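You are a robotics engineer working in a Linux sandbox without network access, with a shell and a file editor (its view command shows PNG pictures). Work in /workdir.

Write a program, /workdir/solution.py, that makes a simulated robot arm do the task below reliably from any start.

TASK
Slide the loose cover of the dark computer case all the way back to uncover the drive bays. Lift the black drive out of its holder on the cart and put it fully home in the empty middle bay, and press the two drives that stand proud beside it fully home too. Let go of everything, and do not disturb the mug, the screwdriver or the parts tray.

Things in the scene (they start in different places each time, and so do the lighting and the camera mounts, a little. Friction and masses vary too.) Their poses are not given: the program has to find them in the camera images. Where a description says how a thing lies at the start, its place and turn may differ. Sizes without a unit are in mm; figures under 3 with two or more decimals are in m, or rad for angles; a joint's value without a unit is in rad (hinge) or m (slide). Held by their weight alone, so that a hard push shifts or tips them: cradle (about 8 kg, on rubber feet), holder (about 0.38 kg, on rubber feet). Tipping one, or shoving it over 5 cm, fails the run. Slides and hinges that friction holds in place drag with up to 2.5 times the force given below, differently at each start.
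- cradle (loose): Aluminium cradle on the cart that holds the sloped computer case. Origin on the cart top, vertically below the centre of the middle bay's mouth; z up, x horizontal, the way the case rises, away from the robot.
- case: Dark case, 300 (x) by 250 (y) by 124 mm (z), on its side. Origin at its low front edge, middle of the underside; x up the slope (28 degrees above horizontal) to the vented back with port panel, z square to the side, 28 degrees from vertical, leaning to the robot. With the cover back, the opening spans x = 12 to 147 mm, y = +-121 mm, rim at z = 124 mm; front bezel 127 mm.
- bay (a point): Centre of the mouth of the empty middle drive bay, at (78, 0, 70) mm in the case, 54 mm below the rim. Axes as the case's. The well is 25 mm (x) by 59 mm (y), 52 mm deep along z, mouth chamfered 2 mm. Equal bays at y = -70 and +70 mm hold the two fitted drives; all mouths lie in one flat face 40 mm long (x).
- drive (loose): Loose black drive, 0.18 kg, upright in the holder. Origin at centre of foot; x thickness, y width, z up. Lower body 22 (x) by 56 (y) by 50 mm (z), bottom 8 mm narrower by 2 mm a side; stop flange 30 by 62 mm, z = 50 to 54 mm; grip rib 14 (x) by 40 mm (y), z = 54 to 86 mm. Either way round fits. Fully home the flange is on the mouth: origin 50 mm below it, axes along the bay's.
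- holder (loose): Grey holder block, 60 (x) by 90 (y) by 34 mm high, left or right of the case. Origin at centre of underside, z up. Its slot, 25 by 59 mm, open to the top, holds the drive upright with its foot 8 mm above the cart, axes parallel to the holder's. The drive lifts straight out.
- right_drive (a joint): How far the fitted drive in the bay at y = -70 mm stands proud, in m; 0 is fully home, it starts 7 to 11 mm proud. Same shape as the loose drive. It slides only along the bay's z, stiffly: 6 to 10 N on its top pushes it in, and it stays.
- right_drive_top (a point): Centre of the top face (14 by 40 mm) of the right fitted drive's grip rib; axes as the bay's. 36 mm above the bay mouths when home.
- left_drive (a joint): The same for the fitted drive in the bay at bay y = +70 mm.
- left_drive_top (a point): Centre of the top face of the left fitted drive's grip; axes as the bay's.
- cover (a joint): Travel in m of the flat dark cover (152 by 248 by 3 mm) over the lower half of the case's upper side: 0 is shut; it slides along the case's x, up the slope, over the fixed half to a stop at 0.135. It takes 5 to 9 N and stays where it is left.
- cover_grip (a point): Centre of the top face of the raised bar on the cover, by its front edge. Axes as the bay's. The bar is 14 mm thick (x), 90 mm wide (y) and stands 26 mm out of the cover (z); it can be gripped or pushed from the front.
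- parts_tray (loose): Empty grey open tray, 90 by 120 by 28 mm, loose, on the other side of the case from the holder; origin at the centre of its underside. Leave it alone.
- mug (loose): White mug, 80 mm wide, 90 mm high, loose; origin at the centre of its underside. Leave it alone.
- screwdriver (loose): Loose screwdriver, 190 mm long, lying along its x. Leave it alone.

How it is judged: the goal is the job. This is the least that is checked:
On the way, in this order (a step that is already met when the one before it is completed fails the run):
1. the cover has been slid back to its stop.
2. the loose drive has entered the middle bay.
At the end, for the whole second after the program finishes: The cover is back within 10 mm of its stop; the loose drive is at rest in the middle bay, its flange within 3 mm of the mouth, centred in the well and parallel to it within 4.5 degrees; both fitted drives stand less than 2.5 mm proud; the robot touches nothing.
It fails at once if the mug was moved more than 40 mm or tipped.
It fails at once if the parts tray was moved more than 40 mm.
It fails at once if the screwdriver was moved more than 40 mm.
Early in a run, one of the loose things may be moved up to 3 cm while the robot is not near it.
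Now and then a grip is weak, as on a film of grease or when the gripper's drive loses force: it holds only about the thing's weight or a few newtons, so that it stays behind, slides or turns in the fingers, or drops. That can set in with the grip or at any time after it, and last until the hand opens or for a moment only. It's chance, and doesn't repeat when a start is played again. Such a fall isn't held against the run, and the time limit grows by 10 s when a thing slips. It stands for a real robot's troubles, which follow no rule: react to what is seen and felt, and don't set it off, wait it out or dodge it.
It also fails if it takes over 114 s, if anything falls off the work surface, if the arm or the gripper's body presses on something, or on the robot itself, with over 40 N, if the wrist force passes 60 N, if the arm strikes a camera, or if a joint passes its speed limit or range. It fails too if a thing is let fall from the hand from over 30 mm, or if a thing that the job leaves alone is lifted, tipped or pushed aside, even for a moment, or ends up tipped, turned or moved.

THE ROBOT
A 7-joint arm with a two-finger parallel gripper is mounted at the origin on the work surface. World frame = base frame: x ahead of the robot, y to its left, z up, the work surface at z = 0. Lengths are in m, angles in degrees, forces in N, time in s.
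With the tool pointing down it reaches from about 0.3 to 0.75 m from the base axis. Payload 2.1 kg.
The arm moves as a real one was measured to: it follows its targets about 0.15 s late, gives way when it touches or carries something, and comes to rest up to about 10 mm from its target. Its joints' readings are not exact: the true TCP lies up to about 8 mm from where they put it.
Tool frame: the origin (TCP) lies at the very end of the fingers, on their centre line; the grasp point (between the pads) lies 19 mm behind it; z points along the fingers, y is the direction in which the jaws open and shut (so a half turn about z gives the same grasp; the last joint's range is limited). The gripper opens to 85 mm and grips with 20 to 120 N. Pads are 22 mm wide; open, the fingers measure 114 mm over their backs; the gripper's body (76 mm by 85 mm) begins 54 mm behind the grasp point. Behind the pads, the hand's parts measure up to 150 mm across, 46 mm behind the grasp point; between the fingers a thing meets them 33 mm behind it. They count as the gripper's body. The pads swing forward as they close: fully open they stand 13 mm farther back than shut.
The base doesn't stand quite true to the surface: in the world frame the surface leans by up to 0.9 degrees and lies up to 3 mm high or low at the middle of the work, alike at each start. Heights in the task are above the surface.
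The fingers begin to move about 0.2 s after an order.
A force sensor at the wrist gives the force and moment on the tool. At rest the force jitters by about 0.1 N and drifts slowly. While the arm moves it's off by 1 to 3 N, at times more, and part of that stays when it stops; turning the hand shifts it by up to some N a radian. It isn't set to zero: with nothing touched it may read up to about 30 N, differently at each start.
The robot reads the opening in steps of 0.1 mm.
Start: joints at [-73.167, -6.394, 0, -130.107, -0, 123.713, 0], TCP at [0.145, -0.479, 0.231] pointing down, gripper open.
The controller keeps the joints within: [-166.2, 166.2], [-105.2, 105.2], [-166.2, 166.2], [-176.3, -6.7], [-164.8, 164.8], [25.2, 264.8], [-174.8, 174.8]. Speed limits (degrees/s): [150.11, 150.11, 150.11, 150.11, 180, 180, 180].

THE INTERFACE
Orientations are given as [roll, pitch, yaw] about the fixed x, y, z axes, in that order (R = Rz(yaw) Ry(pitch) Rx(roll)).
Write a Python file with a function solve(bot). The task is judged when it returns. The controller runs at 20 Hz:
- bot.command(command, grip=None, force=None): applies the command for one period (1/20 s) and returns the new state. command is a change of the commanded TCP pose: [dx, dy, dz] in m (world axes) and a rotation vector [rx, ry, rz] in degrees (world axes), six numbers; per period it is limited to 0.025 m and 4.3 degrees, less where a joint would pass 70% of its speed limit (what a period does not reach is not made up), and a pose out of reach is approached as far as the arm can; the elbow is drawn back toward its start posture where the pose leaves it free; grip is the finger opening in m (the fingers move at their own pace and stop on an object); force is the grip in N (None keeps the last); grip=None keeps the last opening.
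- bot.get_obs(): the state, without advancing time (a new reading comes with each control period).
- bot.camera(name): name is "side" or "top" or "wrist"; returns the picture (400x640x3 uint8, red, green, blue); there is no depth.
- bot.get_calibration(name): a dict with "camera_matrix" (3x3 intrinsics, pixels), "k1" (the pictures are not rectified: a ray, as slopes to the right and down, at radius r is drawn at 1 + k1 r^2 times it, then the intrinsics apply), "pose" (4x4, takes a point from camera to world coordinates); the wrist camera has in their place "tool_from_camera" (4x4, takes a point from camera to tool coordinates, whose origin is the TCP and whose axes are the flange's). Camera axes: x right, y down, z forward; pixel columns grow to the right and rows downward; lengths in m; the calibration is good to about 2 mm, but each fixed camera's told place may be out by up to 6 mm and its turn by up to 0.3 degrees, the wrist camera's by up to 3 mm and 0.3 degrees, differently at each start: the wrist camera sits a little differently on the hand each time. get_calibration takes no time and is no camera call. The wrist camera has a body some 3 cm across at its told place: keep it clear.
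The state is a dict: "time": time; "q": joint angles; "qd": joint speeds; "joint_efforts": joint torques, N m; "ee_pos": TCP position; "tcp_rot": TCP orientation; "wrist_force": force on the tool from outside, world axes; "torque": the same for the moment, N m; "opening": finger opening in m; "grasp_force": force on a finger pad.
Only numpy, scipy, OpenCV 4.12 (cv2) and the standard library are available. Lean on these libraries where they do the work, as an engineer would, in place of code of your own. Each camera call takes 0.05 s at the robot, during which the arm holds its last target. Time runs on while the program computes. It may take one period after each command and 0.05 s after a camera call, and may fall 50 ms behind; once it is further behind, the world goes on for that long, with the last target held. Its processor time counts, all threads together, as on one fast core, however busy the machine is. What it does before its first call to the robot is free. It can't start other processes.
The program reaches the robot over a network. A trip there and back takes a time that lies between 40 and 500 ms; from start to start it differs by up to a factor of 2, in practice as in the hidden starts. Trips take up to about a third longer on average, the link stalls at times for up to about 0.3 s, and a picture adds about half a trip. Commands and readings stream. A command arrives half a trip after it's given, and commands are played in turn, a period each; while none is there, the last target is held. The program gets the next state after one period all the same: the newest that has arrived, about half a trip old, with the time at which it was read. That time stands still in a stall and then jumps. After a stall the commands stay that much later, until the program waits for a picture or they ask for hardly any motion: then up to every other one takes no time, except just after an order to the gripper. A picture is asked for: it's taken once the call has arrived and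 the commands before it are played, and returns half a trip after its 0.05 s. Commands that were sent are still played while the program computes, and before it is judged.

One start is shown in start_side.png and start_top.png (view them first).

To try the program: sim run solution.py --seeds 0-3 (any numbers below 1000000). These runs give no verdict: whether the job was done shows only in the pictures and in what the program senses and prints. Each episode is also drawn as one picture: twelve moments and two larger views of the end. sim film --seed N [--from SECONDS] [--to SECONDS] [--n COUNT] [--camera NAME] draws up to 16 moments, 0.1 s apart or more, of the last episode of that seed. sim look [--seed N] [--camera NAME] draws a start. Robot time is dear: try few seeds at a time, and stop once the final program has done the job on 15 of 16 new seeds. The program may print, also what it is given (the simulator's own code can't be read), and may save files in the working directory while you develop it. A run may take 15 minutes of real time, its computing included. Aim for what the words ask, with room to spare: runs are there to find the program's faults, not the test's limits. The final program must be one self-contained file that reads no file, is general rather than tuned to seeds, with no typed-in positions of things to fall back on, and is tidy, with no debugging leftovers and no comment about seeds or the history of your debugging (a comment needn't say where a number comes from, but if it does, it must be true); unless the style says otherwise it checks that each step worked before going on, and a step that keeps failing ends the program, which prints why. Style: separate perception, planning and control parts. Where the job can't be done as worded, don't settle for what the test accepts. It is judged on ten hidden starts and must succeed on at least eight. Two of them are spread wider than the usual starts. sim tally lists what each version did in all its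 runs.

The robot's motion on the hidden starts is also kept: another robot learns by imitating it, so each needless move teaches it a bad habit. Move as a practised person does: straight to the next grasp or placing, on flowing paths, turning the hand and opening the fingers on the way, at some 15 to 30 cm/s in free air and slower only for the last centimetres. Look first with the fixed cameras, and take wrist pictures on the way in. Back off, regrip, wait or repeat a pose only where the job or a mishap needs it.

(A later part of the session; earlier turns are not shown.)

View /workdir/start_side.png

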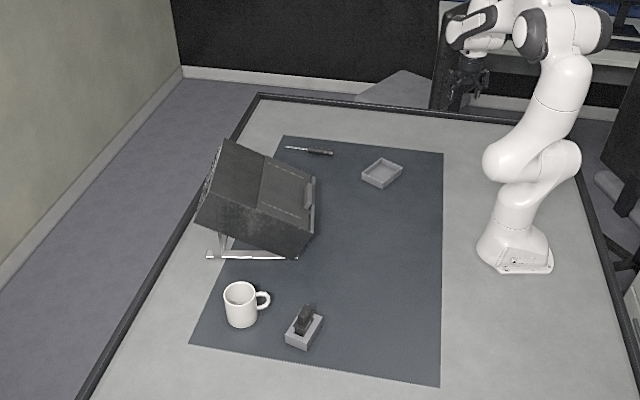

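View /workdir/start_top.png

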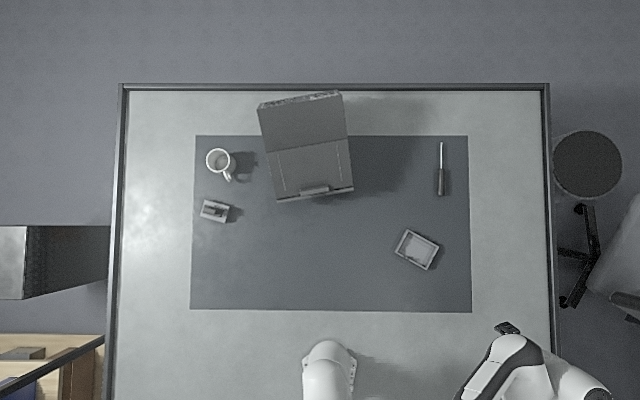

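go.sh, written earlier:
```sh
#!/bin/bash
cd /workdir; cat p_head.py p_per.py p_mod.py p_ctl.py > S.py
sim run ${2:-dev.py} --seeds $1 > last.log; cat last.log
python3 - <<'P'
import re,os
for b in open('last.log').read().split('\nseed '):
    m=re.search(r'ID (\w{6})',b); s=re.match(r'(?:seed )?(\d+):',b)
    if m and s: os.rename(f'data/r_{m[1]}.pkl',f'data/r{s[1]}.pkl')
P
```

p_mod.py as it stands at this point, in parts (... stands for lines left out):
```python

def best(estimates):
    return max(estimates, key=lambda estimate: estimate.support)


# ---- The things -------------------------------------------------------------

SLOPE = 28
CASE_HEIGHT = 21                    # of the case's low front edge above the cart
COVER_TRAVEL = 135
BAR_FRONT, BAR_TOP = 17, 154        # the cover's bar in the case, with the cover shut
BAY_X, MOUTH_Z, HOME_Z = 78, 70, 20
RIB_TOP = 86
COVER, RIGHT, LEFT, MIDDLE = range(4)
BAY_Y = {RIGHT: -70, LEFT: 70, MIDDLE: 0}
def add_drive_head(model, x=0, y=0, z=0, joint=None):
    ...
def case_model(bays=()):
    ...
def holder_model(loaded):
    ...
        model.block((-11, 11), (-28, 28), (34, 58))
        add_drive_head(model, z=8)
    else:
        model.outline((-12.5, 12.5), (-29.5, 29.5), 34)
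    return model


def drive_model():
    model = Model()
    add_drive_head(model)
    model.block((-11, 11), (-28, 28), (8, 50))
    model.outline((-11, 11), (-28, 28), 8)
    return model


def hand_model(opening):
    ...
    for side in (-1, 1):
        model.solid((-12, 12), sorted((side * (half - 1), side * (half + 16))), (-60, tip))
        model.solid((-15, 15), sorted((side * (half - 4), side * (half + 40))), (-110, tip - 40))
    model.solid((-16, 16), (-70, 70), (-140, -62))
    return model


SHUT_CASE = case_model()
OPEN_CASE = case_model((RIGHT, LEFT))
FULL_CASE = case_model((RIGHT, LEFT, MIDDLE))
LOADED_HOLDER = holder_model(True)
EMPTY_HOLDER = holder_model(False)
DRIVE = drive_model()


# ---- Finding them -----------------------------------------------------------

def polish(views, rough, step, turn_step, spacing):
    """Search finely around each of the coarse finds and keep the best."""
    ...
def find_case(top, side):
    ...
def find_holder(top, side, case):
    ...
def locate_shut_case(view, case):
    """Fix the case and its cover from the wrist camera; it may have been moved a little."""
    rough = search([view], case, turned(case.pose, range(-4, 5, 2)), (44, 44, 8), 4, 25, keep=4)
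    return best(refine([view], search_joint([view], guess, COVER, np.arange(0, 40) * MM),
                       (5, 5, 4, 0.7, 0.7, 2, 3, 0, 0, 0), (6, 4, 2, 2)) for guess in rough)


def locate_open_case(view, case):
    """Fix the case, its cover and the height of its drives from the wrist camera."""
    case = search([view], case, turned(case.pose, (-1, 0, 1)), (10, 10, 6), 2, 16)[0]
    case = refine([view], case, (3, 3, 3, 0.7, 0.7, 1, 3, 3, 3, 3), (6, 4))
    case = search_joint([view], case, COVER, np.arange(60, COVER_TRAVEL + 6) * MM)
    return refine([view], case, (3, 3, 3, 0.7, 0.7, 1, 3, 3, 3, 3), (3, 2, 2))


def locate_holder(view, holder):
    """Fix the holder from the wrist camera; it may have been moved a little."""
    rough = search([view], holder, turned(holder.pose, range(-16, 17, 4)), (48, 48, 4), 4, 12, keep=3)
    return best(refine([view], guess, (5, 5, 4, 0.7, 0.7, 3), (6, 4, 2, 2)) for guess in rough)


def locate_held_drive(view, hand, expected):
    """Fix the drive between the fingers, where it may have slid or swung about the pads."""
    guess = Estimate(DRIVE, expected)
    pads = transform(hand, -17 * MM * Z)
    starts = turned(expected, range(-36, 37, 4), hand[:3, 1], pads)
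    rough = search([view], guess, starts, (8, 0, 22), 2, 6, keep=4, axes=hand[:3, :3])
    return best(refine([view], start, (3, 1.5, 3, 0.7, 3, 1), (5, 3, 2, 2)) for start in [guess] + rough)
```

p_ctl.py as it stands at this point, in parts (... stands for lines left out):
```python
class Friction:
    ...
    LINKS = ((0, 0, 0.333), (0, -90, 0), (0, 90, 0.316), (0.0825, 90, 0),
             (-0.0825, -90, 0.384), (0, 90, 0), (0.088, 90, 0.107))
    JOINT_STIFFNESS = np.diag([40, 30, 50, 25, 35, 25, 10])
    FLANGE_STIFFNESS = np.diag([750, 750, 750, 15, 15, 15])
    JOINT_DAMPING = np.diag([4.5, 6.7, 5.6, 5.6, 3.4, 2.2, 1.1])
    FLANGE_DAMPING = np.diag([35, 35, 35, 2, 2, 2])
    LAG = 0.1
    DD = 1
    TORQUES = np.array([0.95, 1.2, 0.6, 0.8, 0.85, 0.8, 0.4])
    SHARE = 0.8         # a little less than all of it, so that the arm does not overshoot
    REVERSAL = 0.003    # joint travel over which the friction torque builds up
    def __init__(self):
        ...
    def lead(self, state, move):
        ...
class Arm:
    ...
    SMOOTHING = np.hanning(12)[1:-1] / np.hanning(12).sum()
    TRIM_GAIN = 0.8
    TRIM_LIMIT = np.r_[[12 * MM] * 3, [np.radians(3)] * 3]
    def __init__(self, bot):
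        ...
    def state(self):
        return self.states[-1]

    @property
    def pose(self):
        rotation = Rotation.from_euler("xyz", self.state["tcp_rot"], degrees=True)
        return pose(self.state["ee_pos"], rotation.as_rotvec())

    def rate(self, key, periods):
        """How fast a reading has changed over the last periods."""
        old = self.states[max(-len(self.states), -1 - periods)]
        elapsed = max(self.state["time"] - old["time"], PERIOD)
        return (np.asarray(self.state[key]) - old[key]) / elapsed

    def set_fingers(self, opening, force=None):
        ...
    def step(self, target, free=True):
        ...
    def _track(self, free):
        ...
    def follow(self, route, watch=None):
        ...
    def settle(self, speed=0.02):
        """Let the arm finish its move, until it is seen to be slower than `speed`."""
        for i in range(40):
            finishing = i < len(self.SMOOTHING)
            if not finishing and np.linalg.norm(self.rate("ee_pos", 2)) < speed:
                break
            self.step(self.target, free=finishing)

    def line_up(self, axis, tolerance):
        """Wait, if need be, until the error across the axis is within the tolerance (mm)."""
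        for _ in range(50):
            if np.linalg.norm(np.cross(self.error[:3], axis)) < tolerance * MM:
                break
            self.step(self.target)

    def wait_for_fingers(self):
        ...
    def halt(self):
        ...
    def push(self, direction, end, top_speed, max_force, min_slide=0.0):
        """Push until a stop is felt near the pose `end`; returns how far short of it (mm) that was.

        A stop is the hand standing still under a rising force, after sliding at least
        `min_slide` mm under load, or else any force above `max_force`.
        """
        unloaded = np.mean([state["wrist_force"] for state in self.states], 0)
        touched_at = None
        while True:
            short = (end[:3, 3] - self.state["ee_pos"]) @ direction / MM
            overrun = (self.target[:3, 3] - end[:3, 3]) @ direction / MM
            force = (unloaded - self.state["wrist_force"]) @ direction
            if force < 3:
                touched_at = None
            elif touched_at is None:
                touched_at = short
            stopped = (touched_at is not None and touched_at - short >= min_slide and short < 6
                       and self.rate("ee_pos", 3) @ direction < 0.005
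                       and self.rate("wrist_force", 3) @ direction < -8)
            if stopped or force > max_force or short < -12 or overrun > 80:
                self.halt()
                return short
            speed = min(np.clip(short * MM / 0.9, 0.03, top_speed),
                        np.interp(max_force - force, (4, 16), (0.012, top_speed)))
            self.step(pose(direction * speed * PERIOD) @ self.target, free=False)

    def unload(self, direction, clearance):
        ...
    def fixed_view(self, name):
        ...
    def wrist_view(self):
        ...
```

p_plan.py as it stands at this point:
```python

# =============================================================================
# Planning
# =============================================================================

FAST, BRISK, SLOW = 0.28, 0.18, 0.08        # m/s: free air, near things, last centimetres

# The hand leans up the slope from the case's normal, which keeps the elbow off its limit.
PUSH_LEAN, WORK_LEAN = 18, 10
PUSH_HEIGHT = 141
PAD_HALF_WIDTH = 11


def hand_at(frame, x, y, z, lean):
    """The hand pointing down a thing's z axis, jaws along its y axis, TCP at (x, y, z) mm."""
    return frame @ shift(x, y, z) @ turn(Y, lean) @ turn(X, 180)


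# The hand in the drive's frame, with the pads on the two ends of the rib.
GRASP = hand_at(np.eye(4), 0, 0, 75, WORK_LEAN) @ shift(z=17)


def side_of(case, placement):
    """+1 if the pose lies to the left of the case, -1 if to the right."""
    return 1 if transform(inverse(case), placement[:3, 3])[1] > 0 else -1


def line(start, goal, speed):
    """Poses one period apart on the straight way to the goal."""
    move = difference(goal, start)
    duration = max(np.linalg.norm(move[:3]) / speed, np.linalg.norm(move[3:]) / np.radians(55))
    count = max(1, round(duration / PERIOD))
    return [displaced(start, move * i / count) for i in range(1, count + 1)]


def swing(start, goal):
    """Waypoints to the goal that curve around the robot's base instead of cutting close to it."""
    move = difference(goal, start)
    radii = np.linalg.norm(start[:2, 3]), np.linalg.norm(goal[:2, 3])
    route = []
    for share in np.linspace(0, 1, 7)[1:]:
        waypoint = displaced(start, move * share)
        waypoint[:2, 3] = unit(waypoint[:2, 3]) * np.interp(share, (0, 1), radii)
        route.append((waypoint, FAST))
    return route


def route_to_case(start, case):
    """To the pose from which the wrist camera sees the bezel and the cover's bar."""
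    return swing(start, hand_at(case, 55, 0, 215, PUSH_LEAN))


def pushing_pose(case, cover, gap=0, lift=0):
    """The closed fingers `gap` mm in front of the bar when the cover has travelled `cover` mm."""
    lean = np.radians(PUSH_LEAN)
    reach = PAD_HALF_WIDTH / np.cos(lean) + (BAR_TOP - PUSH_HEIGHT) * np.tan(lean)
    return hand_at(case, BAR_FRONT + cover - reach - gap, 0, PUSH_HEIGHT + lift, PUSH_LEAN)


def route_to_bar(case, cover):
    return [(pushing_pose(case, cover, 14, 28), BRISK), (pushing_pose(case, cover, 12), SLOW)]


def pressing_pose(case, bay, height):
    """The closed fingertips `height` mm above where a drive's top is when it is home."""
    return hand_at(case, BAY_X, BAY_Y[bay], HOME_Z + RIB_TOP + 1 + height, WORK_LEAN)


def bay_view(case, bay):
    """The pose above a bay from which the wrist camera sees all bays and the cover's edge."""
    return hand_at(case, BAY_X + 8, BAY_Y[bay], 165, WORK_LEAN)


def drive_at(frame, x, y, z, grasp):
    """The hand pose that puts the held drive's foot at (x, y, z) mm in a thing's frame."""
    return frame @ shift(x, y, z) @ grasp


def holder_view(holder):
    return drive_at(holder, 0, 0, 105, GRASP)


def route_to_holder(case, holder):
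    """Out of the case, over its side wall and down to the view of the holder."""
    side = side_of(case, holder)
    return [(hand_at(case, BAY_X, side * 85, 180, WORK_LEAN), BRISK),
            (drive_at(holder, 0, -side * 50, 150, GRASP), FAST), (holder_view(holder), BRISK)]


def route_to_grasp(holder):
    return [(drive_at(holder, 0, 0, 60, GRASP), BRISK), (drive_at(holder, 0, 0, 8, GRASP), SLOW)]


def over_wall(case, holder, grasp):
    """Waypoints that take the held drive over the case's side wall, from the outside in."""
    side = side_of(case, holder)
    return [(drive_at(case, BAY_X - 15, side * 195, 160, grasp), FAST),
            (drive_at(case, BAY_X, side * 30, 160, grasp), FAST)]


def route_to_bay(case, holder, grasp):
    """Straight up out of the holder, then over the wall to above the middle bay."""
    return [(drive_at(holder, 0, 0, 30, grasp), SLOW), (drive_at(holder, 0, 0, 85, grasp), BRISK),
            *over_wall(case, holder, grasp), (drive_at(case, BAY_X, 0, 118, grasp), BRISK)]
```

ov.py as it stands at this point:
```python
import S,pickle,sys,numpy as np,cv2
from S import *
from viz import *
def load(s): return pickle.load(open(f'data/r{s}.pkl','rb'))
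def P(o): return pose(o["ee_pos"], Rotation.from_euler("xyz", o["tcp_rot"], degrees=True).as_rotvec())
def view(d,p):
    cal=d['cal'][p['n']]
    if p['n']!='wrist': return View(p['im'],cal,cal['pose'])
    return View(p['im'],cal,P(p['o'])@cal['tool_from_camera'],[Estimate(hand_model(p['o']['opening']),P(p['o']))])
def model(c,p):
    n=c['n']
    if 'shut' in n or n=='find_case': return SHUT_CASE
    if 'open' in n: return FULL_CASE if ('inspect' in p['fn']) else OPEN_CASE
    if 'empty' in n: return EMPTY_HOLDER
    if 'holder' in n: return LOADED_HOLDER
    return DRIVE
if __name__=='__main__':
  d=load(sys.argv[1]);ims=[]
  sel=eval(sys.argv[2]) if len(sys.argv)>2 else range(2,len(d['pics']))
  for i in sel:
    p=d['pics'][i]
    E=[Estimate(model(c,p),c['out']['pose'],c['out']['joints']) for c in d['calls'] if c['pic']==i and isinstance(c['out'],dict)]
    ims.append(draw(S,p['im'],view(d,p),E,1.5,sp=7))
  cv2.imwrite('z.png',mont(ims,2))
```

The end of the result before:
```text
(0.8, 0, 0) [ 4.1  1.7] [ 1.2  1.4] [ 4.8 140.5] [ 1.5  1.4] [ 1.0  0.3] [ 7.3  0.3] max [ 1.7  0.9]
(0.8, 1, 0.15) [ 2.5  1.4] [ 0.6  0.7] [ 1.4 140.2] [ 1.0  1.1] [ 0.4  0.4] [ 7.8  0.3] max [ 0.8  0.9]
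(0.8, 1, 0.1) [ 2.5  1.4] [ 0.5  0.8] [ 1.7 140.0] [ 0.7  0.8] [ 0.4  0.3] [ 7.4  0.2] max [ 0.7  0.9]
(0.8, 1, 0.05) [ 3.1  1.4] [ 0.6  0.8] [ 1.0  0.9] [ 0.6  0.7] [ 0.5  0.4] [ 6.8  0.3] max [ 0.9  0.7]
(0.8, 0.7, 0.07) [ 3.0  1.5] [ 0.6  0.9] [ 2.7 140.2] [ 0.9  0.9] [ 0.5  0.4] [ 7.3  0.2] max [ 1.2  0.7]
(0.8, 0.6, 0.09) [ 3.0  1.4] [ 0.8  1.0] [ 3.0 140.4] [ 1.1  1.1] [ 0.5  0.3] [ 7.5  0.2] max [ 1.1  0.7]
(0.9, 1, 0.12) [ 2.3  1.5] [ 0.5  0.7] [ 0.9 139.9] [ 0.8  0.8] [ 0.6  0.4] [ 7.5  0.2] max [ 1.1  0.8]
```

```bash
cd /workdir; python3 - <<'E'
s=open('p_mod.py').read()
a=s.index('def drive_model');b=s.index('SHUT_CASE =')
s=s[:a]+'''def held_drive_model():
    """The drive's silhouette between the fingers; its ribbed faces are only clutter there."""
    model = Model()
    model.solid((-7, 7), (-20, 20), (54, RIB_TOP))
    model.line((7, -20, RIB_TOP), (7, 20, RIB_TOP))
    model.block((-15, 15), (-31, 31), (50, 54))
    model.block((-11, 11), (-28, 28), (8, 50))
    model.outline((-11, 11), (-28, 28), 8)
    return model


def drive_head_model():
    model = Model()
    add_drive_head(model)
    return model


def hand_model(opening):
    """The fingers and their links, which hide part of every wrist picture."""
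    model = Model()
    half, tip = opening / MM / 2, -13 * (opening / 0.085) ** 2
    for side in (-1, 1):
        model.solid((-11.5, 11.5), sorted((side * half, side * (half + 8))), (-60, tip))
        model.solid((-8, 8), sorted((side * half, side * (half + 16))), (-60, tip - 2))
        model.solid((-13, 13), sorted((side * (half - 4), side * (half + 40))), (-110, tip - 40))
    return model


'''+s[b:]
s=s.replace('DRIVE = drive_model()','HELD_DRIVE = held_drive_model()\nDRIVE_HEAD = drive_head_model()')
s=s.replace("np.arange(60, COVER_TRAVEL + 6)","np.arange(115, COVER_TRAVEL + 6)")
a=s.index('def locate_held_drive')
s=s[:a]+'''def locate_held_drive(view, hand, expected):
    """Fix the drive between the fingers, where it may have slid or swung about the pads."""
    guess = Estimate(HELD_DRIVE, expected)
    middle = expected @ shift(z=-8)
    starts = turned(middle, range(-40, 41, 4), hand[:3, 1], transform(hand, -10 * MM * Z))
    rough = search([view], guess, starts, (8, 0, 14), 2, 5, keep=5, axes=hand[:3, :3])
    return [refine([view], start, (2, 1.5, 2, 0.7, 2, 1), (6, 4, 2, 2)) for start in [guess] + rough]

'''
open('p_mod.py','w').write(s)
s=open('p_ctl.py').read()
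s=s.replace("self.DD*","").replace("    DD = 1\n","").replace("    LAG = 0.1\n","    LAG = 0.12\n")
open('p_ctl.py','w').write(s)
E
cat p_head.py p_per.py p_mod.py p_plan.py p_ctl.py p_task.py > S.py
cat > t6.py <<'E'
from ov import *
import time
np.set_printoptions(precision=1,suppress=True,linewidth=220)
for s in sys.argv[1:]:
    d=load(s);c=[c for c in d['calls'] if 'held' in c['n']][0];p=d['pics'][c['pic']];v=view(d,p);h=P(p['o'])
    t=time.process_time();R=locate_held_drive(v,h,h@inverse(GRASP));print(s,time.process_time()-t)
    for e in R:
        D=GRASP@inverse(h)@e.pose;pt,tg,_=v.samples(e,2);sc=v.edge_scores(transform(e.pose,pt),tg@e.pose[:3,:3].T,0)
        print('  foot',D[:3,3]*1e3,'rib',(D@shift(z=75))[:3,3]*1e3-(0,0,75),Rotation.from_matrix(D[:3,:3]).as_rotvec(degrees=True),round(e.support,2),len(pt),sc.mean().round(2))
E
python3 t6.py 2 3
```

```text
2 0.123809638
  foot [ 1.4  1.1 -0.2] rib [ 0.6  0.7 -0.2] [ 0.3 -0.6  0.1] 0.85 195 0.55
  foot [57.1 -0.1 16.3] rib [ 9.6 -0.1 -0.7] [  0.  -39.3  -0.1] 0.92 102 0.85
  foot [54.6  0.  19.8] rib [7.4 0.  3.1] [ -0. -39.   0.] 0.95 100 0.87
  foot [ 17.6  -0.6 -14.7] rib [ -9.2  -0.8 -19.6] [ -0.  -20.9   0.7] 0.62 135 0.49
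  foot [ 28.4   0.7 -12.7] rib [ -2.4   0.9 -19.3] [ -0.1 -24.2  -0.2] 0.8 125 0.48
  foot [27.3 -0.5 -3.9] rib [ -5.3  -0.6 -11.4] [  0.1 -25.7  -0.1] 0.86 123 0.55
3 0.130931374
  foot [0.8 0.8 2.2] rib [-0.2  0.6  2.2] [ 0.1 -0.8 -0.6] 0.92 196 0.7
  foot [55.1  0.7 18.4] rib [7.6 0.8 1.5] [ -0.  -39.3  -0.1] 0.95 102 0.85
  foot [52.1  0.5 22.8] rib [5.  0.6 6.2] [ -0.  -38.9  -0.1] 0.88 100 0.85
  foot [ 17.7  -1.1 -16.6] rib [ -8.1  -1.3 -21.2] [  0.2 -20.1  -0.2] 0.81 137 0.53
  foot [1.1 1.  0.2] rib [1.4 0.4 0.1] [0.4 0.3 0. ] 0.77 194 0.68
  foot [26.2 -0.5 -2.8] rib [ -5.9  -0.6 -10. ] [  0.2 -25.3  -0.5] 0.87 125 0.53
```

```bash
cd /workdir; python3 - <<'E'
s=open('p_mod.py').read()
s=s.replace("range(-40, 41, 4)","range(-8, 41, 4)").replace("    return [refine([view], start, (2, 1.5, 2, 0.7, 2, 1), (6, 4, 2, 2)) for start in [guess] + rough]","""    fits = [refine([view], start, (2, 1.5, 2, 0.7, 2, 1), (6, 4, 2, 2)) for start in [guess] + rough]
    return max(fits, key=lambda fit: evidence(view, fit) * (1.15 if fit is fits[0] else 1))""")
s=s.replace("(44, 44, 8), 4, 25","(52, 52, 8), 4, 25")
s=s.replace('''def best(estimates):''','''def evidence(view, estimate):
    """The length of picture edge that an estimate explains, in samples."""
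    points, tangents, _ = view.samples(estimate, 2)
    return view.edge_scores(transform(estimate.pose, points), tangents @ estimate.pose[:3, :3].T, 0).sum()


def best(estimates):''')
s+='''
def locate_bay_drive(view, case):
    """Fix the drive in the middle bay, however far in it is."""
    guess = Estimate(DRIVE_HEAD, case @ shift(BAY_X, 0, HOME_Z + 18))
    rough = search([view], guess, [guess.pose], (2, 2, 20), 1, 5, axes=case[:3, :3])[0]
    return refine([view], rough, (1, 1, 3, 0.5, 1, 1), (3, 2, 2))

'''
open('p_mod.py','w').write(s)
s=open('p_ctl.py').read()
a=s.index('    def line_up');b=s.index('    def halt')
s=s[:a]+'''    def hold(self, seconds, until=lambda: False, free=True):
        """Keep the target until the condition holds or the time is up."""
        for _ in range(round(seconds / PERIOD)):
            if until():
                break
            self.step(self.target, free)

    def line_up(self, axis, tolerance):
        """Wait, if need be, until the error across the axis is within the tolerance (mm)."""
        self.hold(2.5, lambda: np.linalg.norm(np.cross(self.error[:3], axis)) < tolerance * MM)

'''+s[b:]
s=s.replace('''    def rate(self''','''    @property
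    def opening(self):
        return self.state["opening"] / MM

    def rate(self''')
s=s.replace("np.interp(max_force - force, (4, 16), (0.012, top_speed))","np.interp(force / max_force, (0.45, 0.85), (top_speed, 0.012))").replace("overrun > 80","overrun > 90")
s=s.replace("np.clip(short * MM / 0.9, 0.03, top_speed)","np.clip(short * MM / 0.9, 0.03, top_speed)")
open('p_ctl.py','w').write(s)
s=open('p_plan.py').read()
s=s.replace("PUSH_HEIGHT = 141","PUSH_HEIGHT = 140").replace("cover, 14, 28), BRISK), (pushing_pose(case, cover, 12), SLOW)","cover, 16, 28), BRISK), (pushing_pose(case, cover, 18), SLOW)")
a=s.index('def route_to_bay')
s=s[:a]+'''def above_bay(case, grasp):
    return drive_at(case, BAY_X, 0, 118, grasp)


def route_to_bay(case, holder, grasp):
    """Straight up out of the holder, then over the wall to above the middle bay."""
    return [(drive_at(holder, 0, 0, 30, grasp), SLOW), (drive_at(holder, 0, 0, 85, grasp), BRISK),
            *over_wall(case, holder, grasp), (above_bay(case, grasp), BRISK)]


def route_back_to_holder(case, holder, grasp):
    """Out of the case with a drive that has swung, and to above the holder with it upright."""
    return [*over_wall(case, holder, GRASP @ shift(z=-15))[::-1], (drive_at(holder, 0, 0, 70, grasp), BRISK)]


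def swing_angle(grasp):
    """How far (degrees) the drive has turned in the fingers."""
    return np.degrees(np.linalg.norm(difference(grasp, GRASP)[3:]))

'''
open('p_plan.py','w').write(s)
E
cat > p_task.py <<'E'

# =============================================================================
# The job
# =============================================================================

TRIES = 3
SEEN = 0.5              # share of a model's edges that a picture must confirm
GRIP_FORCE = 70
PICK_OPENING, RELEASE_OPENING = 66, 56
MAX_SWING = 12          # degrees; a drive turned farther in the fingers is gripped anew


class DriveLost(Exception):
    """The drive has left the fingers."""


def seen(estimate, name):
    if estimate.support < SEEN:
        raise StepFailed(f"the {name} is not to be seen (edge support {estimate.support:.2f})")
    return estimate


class Job:
    """The steps of the task, with the latest estimates of the case and the holder."""

    def __init__(self, bot):
        self.arm = Arm(bot)
        self.case = self.holder = None
        self.last_held = None

    def run(self):
        self.survey()
        # The drive farther from the holder goes first, so that the hand ends on the holder's side.
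        bays = (RIGHT, LEFT) if side_of(self.case.pose, self.holder.pose) > 0 else (LEFT, RIGHT)
        self.open_cover(bays[0])
        for bay in bays:
            self.press_home(bay)
        self.fit_drive()
        self.finish()

    # ---- Looking ------------------------------------------------------------

    def survey(self):
        for _ in range(TRIES):
            top, side = self.arm.fixed_view("top"), self.arm.fixed_view("side")
            self.case = find_case(top, side)
            top.obstacles = side.obstacles = [self.case]
            self.holder = find_holder(top, side, self.case)
            if min(self.case.support, self.holder.support) >= SEEN:
                return
        raise StepFailed("the fixed cameras do not show the case and the holder")

    def look_at_bays(self, view, model, proud=0):
        joints = np.array([COVER_TRAVEL, proud, proud, 0]) * MM
        return locate_open_case(view, Estimate(model, self.case.pose, joints))

    # ---- The cover and the fitted drives -------------------------------------

    def open_cover(self, first_bay):
        arm = self.arm
        arm.set_fingers(0, GRIP_FORCE)
        for _ in range(TRIES):
            arm.follow(route_to_case(arm.target, self.case.pose))
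            self.case = seen(locate_shut_case(arm.wrist_view(), self.case), "case")
            case = self.case.pose
            arm.follow(route_to_bar(case, self.case.joints[COVER] / MM))
            short = arm.push(case[:3, 0], pushing_pose(case, COVER_TRAVEL), 0.12, 32, min_slide=10)
            arm.unload(case[:3, 0], 15)
            arm.follow([(bay_view(case, first_bay), BRISK)])
            opened = self.look_at_bays(arm.wrist_view(), OPEN_CASE, proud=9)
            print(f"cover: stopped {short:.1f} mm short, seen at {opened.joints[COVER] / MM:.1f} mm")
            if opened.support >= SEEN and opened.joints[COVER] / MM > COVER_TRAVEL - 4:
                self.case = opened
                return
        raise StepFailed("the cover does not go back to its stop")

    def press_home(self, bay):
        arm = self.arm
        for attempt in range(TRIES):
            if attempt:
                arm.follow([(bay_view(self.case.pose, bay), BRISK)])
                self.case = seen(self.look_at_bays(arm.wrist_view(), self.case.model), "open case")
            case = self.case.pose
            arm.follow([(pressing_pose(case, bay, 40), BRISK), (pressing_pose(case, bay, 16), SLOW)])
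            short = arm.push(-case[:3, 2], pressing_pose(case, bay, 0), 0.04, 31, min_slide=4)
            arm.unload(-case[:3, 2], 40)
            print(f"drive at y = {BAY_Y[bay]}: pressed to {short:.1f} mm above home")
            if -7 < short < 4:
                return
        raise StepFailed(f"the drive at y = {BAY_Y[bay]} mm does not go home")

    # ---- The loose drive ------------------------------------------------------

    def fit_drive(self):
        arm = self.arm
        arm.set_fingers(PICK_OPENING)
        arm.follow(route_to_holder(self.case.pose, self.holder.pose))
        for _ in range(TRIES + 1):
            try:
                self.take_from_holder()
                arm.follow(route_to_bay(self.case.pose, self.holder.pose, GRASP), self.check_grip)
                if self.insert():
                    return
            except DriveLost:
                print("the drive has slipped out of the fingers", arm.state["time"], transform(inverse(self.case.pose), (self.last_held @ inverse(GRASP))[:3, 3]) / MM)
                arm.halt()
                arm.set_fingers(RELEASE_OPENING)
                foot = self.last_held @ inverse(GRASP)
                if np.linalg.norm(difference(foot, self.case.pose @ shift(BAY_X, 0, 60))[:3]) < 70 * MM:
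                    arm.follow([(drive_at(self.case.pose, BAY_X, 0, 90, GRASP), BRISK)])
                    return
                arm.set_fingers(PICK_OPENING)
            arm.follow([(holder_view(self.holder.pose), BRISK)])
        raise StepFailed("the drive keeps slipping")

    def check_grip(self):
        if self.arm.opening < 34:
            raise DriveLost
        self.last_held = self.arm.pose

    def take_from_holder(self):
        arm = self.arm
        self.holder = seen(locate_holder(arm.wrist_view(), self.holder), "drive in its holder")
        arm.follow(route_to_grasp(self.holder.pose))
        arm.hold(0.3)
        arm.set_fingers(0, GRIP_FORCE)
        arm.hold(2, lambda: arm.opening < 41, free=False)
        self.last_held = arm.pose

    def look_at_held_drive(self, grasp):
        """A wrist picture with the held drive as an obstacle, and the hand in that drive's frame."""
        view = self.arm.wrist_view()
        self.check_grip()
        hand = self.arm.pose
        drive = seen(locate_held_drive(view, hand, hand @ inverse(grasp)), "held drive")
        view.obstacles.append(drive)
        grasp = inverse(drive.pose) @ hand
        print("held", (GRASP @ inverse(grasp))[:3, 3] / MM, swing_angle(grasp), drive.support)
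        return view, grasp

    def insert(self):
        """Put the held drive home; False if it had to go back to the holder for a new grip."""
        arm = self.arm
        for _ in range(TRIES):
            view, grasp = self.look_at_held_drive(GRASP)
            if swing_angle(grasp) > MAX_SWING:
                self.put_back(grasp)
                return False
            self.case = seen(self.look_at_bays(view, OPEN_CASE), "open case")
            case = self.case.pose
            arm.follow([(drive_at(case, BAY_X, 0, MOUTH_Z + 10, grasp), 0.07)], self.check_grip)
            arm.line_up(case[:3, 2], 2.5)
            short = arm.push(-case[:3, 2], drive_at(case, BAY_X, 0, HOME_Z, grasp), 0.045, 15)
            print(f"loose drive: stopped {short:.1f} mm above home", self.case.joints / MM)
            if short < 4:
                self.release(case[:3, 2], RELEASE_OPENING)
                return True
            arm.unload(-case[:3, 2], 15)
            arm.follow([(above_bay(case, grasp), SLOW)], self.check_grip)
        raise StepFailed("the drive does not go into the middle bay")

    def put_back(self, grasp):
        arm = self.arm
        arm.follow(route_back_to_holder(self.case.pose, self.holder.pose, grasp), self.check_grip)
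        for _ in range(TRIES):
            view, grasp = self.look_at_held_drive(GRASP)
            holder = seen(locate_empty_holder(view, self.holder.pose), "holder").pose
            arm.follow([(drive_at(holder, 0, 0, 44, grasp), 0.06)], self.check_grip)
            arm.line_up(Z, 2)
            if arm.push(-Z, drive_at(holder, 0, 0, 8, grasp), 0.03, 10) < 8:
                self.release(Z, PICK_OPENING)
                return
            arm.unload(-Z, 15)
            arm.follow([(drive_at(holder, 0, 0, 70, grasp), SLOW)], self.check_grip)
        raise StepFailed("the drive does not go back into its holder")

    def release(self, up, opening):
        """Let go of the drive and draw the fingers off its rib."""
        arm = self.arm
        arm.set_fingers(opening)
        arm.unload(-up, -3)
        arm.hold(1.5, lambda: arm.opening > 46, free=False)
        arm.follow([(pose(up * 40 * MM) @ arm.target, 0.12)])

    def finish(self):
        """Check the whole job from above the bays, and press any drive that still stands proud."""
        arm = self.arm
        for _ in range(TRIES):
            arm.follow([(bay_view(self.case.pose, MIDDLE), BRISK)])
            view = arm.wrist_view()
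            self.case = seen(self.look_at_bays(view, FULL_CASE), "open case")
            drive = seen(locate_bay_drive(view, self.case.pose), "drive in the middle bay")
            heights = self.case.joints / MM
            heights[MIDDLE] = transform(inverse(self.case.pose), drive.pose[:3, 3])[2] / MM - HOME_Z
            print("end", heights, self.case.support, drive.support, self.case.joints / MM)
            proud = [bay for bay in BAY_Y if heights[bay] > 3]
            if not proud:
                return
            arm.set_fingers(0)
            for bay in proud:
                self.press_home(bay)
        raise StepFailed("a drive still stands proud")


def solve(bot):
    try:
        Job(bot).run()
        print("Done: the cover is back and all three drives are home.")
    except StepFailed as failure:
        print(f"Stopped: {failure}.")
E
cat >> p_mod.py <<'E'

def locate_empty_holder(view, holder):
    guess = Estimate(EMPTY_HOLDER, holder)
    rough = search([view], guess, turned(holder, range(-6, 7, 3)), (16, 16, 4), 2, 8)[0]
    return refine([view], rough, (3, 3, 3, 0.5, 0.5, 2), (4, 2, 2))

E
sed -i "s/('inspect' in p\['fn'\])/('finish' in p['fn'])/; s/    return DRIVE/    return HELD_DRIVE if 'held' in n else DRIVE_HEAD/" ov.py
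python3 - <<'E'
s=open('/workdir/dev.py').read()
s=s.replace("    finally:\n","    finally:\n        print('sup',' '.join(f\"{c['n'][2:].split('_',1)[1]}:{c['out']['support']:.2f}/{c['t']:.2f}\" for c in calls if isinstance(c['out'],dict)))\n        print('moved',[(c['out']['pose']-c['args'][1]['pose'])[:3,3]*1e3 for c in calls if c['n'] in('locate_shut_case','locate_holder')])\n        r.camera('top'); r.camera('side')\n")
open('/workdir/dev.py','w').write(s)
E
./go.sh 0-3
```

```text
seed 0: ran (32.68 s, 1.24 s of it while the program computed)
  peaks (forces smoothed over 0.04 s; joint_speed as a share of its limit): {'wrist_N': 32.53, 'joint_speed': 0.26}
  printed:
    cover: stopped -3.9 mm short, seen at 137.7 mm
    drive at y = 70: pressed to -0.6 mm above home
    drive at y = -70: pressed to 1.0 mm above home
    held [-0.1 -0.2 -2. ] 1.8448813934481052 0.7051282051282052
    loose drive: stopped -6.0 mm above home [133.2  -0.5  -4.8   0. ]
    end [136.1   0.   -1.7   1.8] 0.7707692307692308 0.8854166666666666 [136.1   0.   -1.7  -6.2]
    Done: the cover is back and all three drives are home.
    sup case:0.74/0.45 holder:0.63/0.25 shut_case:0.90/0.43 open_case:0.62/0.15 holder:0.87/0.24 held_drive:0.71/0.10 open_case:0.73/0.14 open_case:0.77/0.22 bay_drive:0.89/0.02
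    moved [array([11.3, -3. ,  5.8]), array([ 5.1, -4.5, 13.3])]
    ID 67c108
seed 1: ran (35.94 s, 1.18 s of it while the program computed)
  peaks (forces smoothed over 0.04 s; joint_speed as a share of its limit): {'wrist_N': 39.89, 'joint_speed': 0.23}
  printed:
    cover: stopped 1.3 mm short, seen at 137.7 mm
    drive at y = 70: pressed to -1.3 mm above home
    drive at y = -70: pressed to 0.6 mm above home
    held [ 0.5 -0.5  0.9] 0.8163516020983498 0.8701298701298701
    loose drive: stopped -1.0 mm above home [135.1  -1.4  -0.3   0. ]
    end [135.4  -1.1  -1.1  -2.2] 0.803076923076923 0.7558139534883721 [135.4  -1.1  -1.1  -3.4]
    Done: the cover is back and all three drives are home.
    sup case:0.74/0.38 holder:0.57/0.25 shut_case:0.85/0.43 open_case:0.79/0.14 holder:0.84/0.24 held_drive:0.87/0.11 open_case:0.85/0.17 open_case:0.80/0.18 bay_drive:0.76/0.02
    moved [array([ 37. , -25.3,   3.8]), array([  5.1, -12.3,   9.6])]
    ID 02418c
seed 2: ran (31.8 s, 1.36 s of it while the program computed)
  peaks (forces smoothed over 0.04 s; joint_speed as a share of its limit): {'wrist_N': 33.24, 'joint_speed': 0.28}
  printed:
    cover: stopped 1.7 mm short, seen at 136.1 mm
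    drive at y = 70: pressed to 1.7 mm above home
    drive at y = -70: pressed to 2.1 mm above home
    held [0.4 0.9 0.2] 0.4011665422444001 0.8125
    loose drive: stopped -2.6 mm above home [135.8  -1.7  -3.7   0. ]
    end [135.9  -1.8  -1.3  -4.1] 0.7907692307692308 0.8969072164948454 [135.9  -1.8  -1.3  -5.7]
    Done: the cover is back and all three drives are home.
    sup case:0.90/0.39 holder:0.74/0.26 shut_case:0.92/0.41 open_case:0.78/0.25 holder:0.90/0.28 held_drive:0.81/0.11 open_case:0.80/0.14 open_case:0.79/0.29 bay_drive:0.90/0.02
    moved [array([17.9, 11.6,  3.5]), array([ 1.6, -3.1,  8.4])]
    ID 0a7a9c
seed 3: ran (32.81 s, 1.13 s of it while the program computed)
  peaks (forces smoothed over 0.04 s; joint_speed as a share of its limit): {'wrist_N': 36.01, 'joint_speed': 0.28}
  printed:
    cover: stopped -1.4 mm short, seen at 136.8 mm
    drive at y = 70: pressed to -2.0 mm above home
    drive at y = -70: pressed to -3.1 mm above home
    held [0.2 0.9 1.2] 0.5314167922134988 0.875
    loose drive: stopped -1.3 mm above home [135.   -1.3  -2.9   0. ]
    end [136.7  -0.5  -3.1   0.3] 0.8556067588325653 0.8969072164948454 [136.7  -0.5  -3.1  -6.2]
    Done: the cover is back and all three drives are home.
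    sup case:0.93/0.44 holder:0.71/0.24 shut_case:0.90/0.34 open_case:0.83/0.14 holder:0.84/0.25 held_drive:0.88/0.10 open_case:0.74/0.15 open_case:0.86/0.16 bay_drive:0.90/0.02
    moved [array([28. , -6. , -1.8]), array([3.3, 2.1, 8.9])]
    ID 18e569
seed 0 drawn, picture: /workdir/pics/film_22_0.png
seed 1 drawn, picture: /workdir/pics/film_22_1.png
seed 2 drawn, picture: /workdir/pics/film_22_2.png
seed 3 drawn, picture: /workdir/pics/film_22_3.png
4 run
```

View /workdir/pics/film_22_1.png

```bash
cd /workdir; python3 ov.py 0 "range(2,7)"; cp z.png w.png; cat > t7.py <<'E'
from ov import *
ims=[]
for s in sys.argv[1:]:
    d=load(s);a,b=d['pics'][0]['im'],d['pics'][-2]['im']
    ims.append(cv2.resize(np.dstack([a[...,1],a[...,1],b[...,1]])[50:300,170:490],None,fx=2.5,fy=2.5))
cv2.imwrite('z.png',mont(ims,2))
E
python3 t7.py 0 1 2 3
```

View /workdir/z.png

View /workdir/w.png

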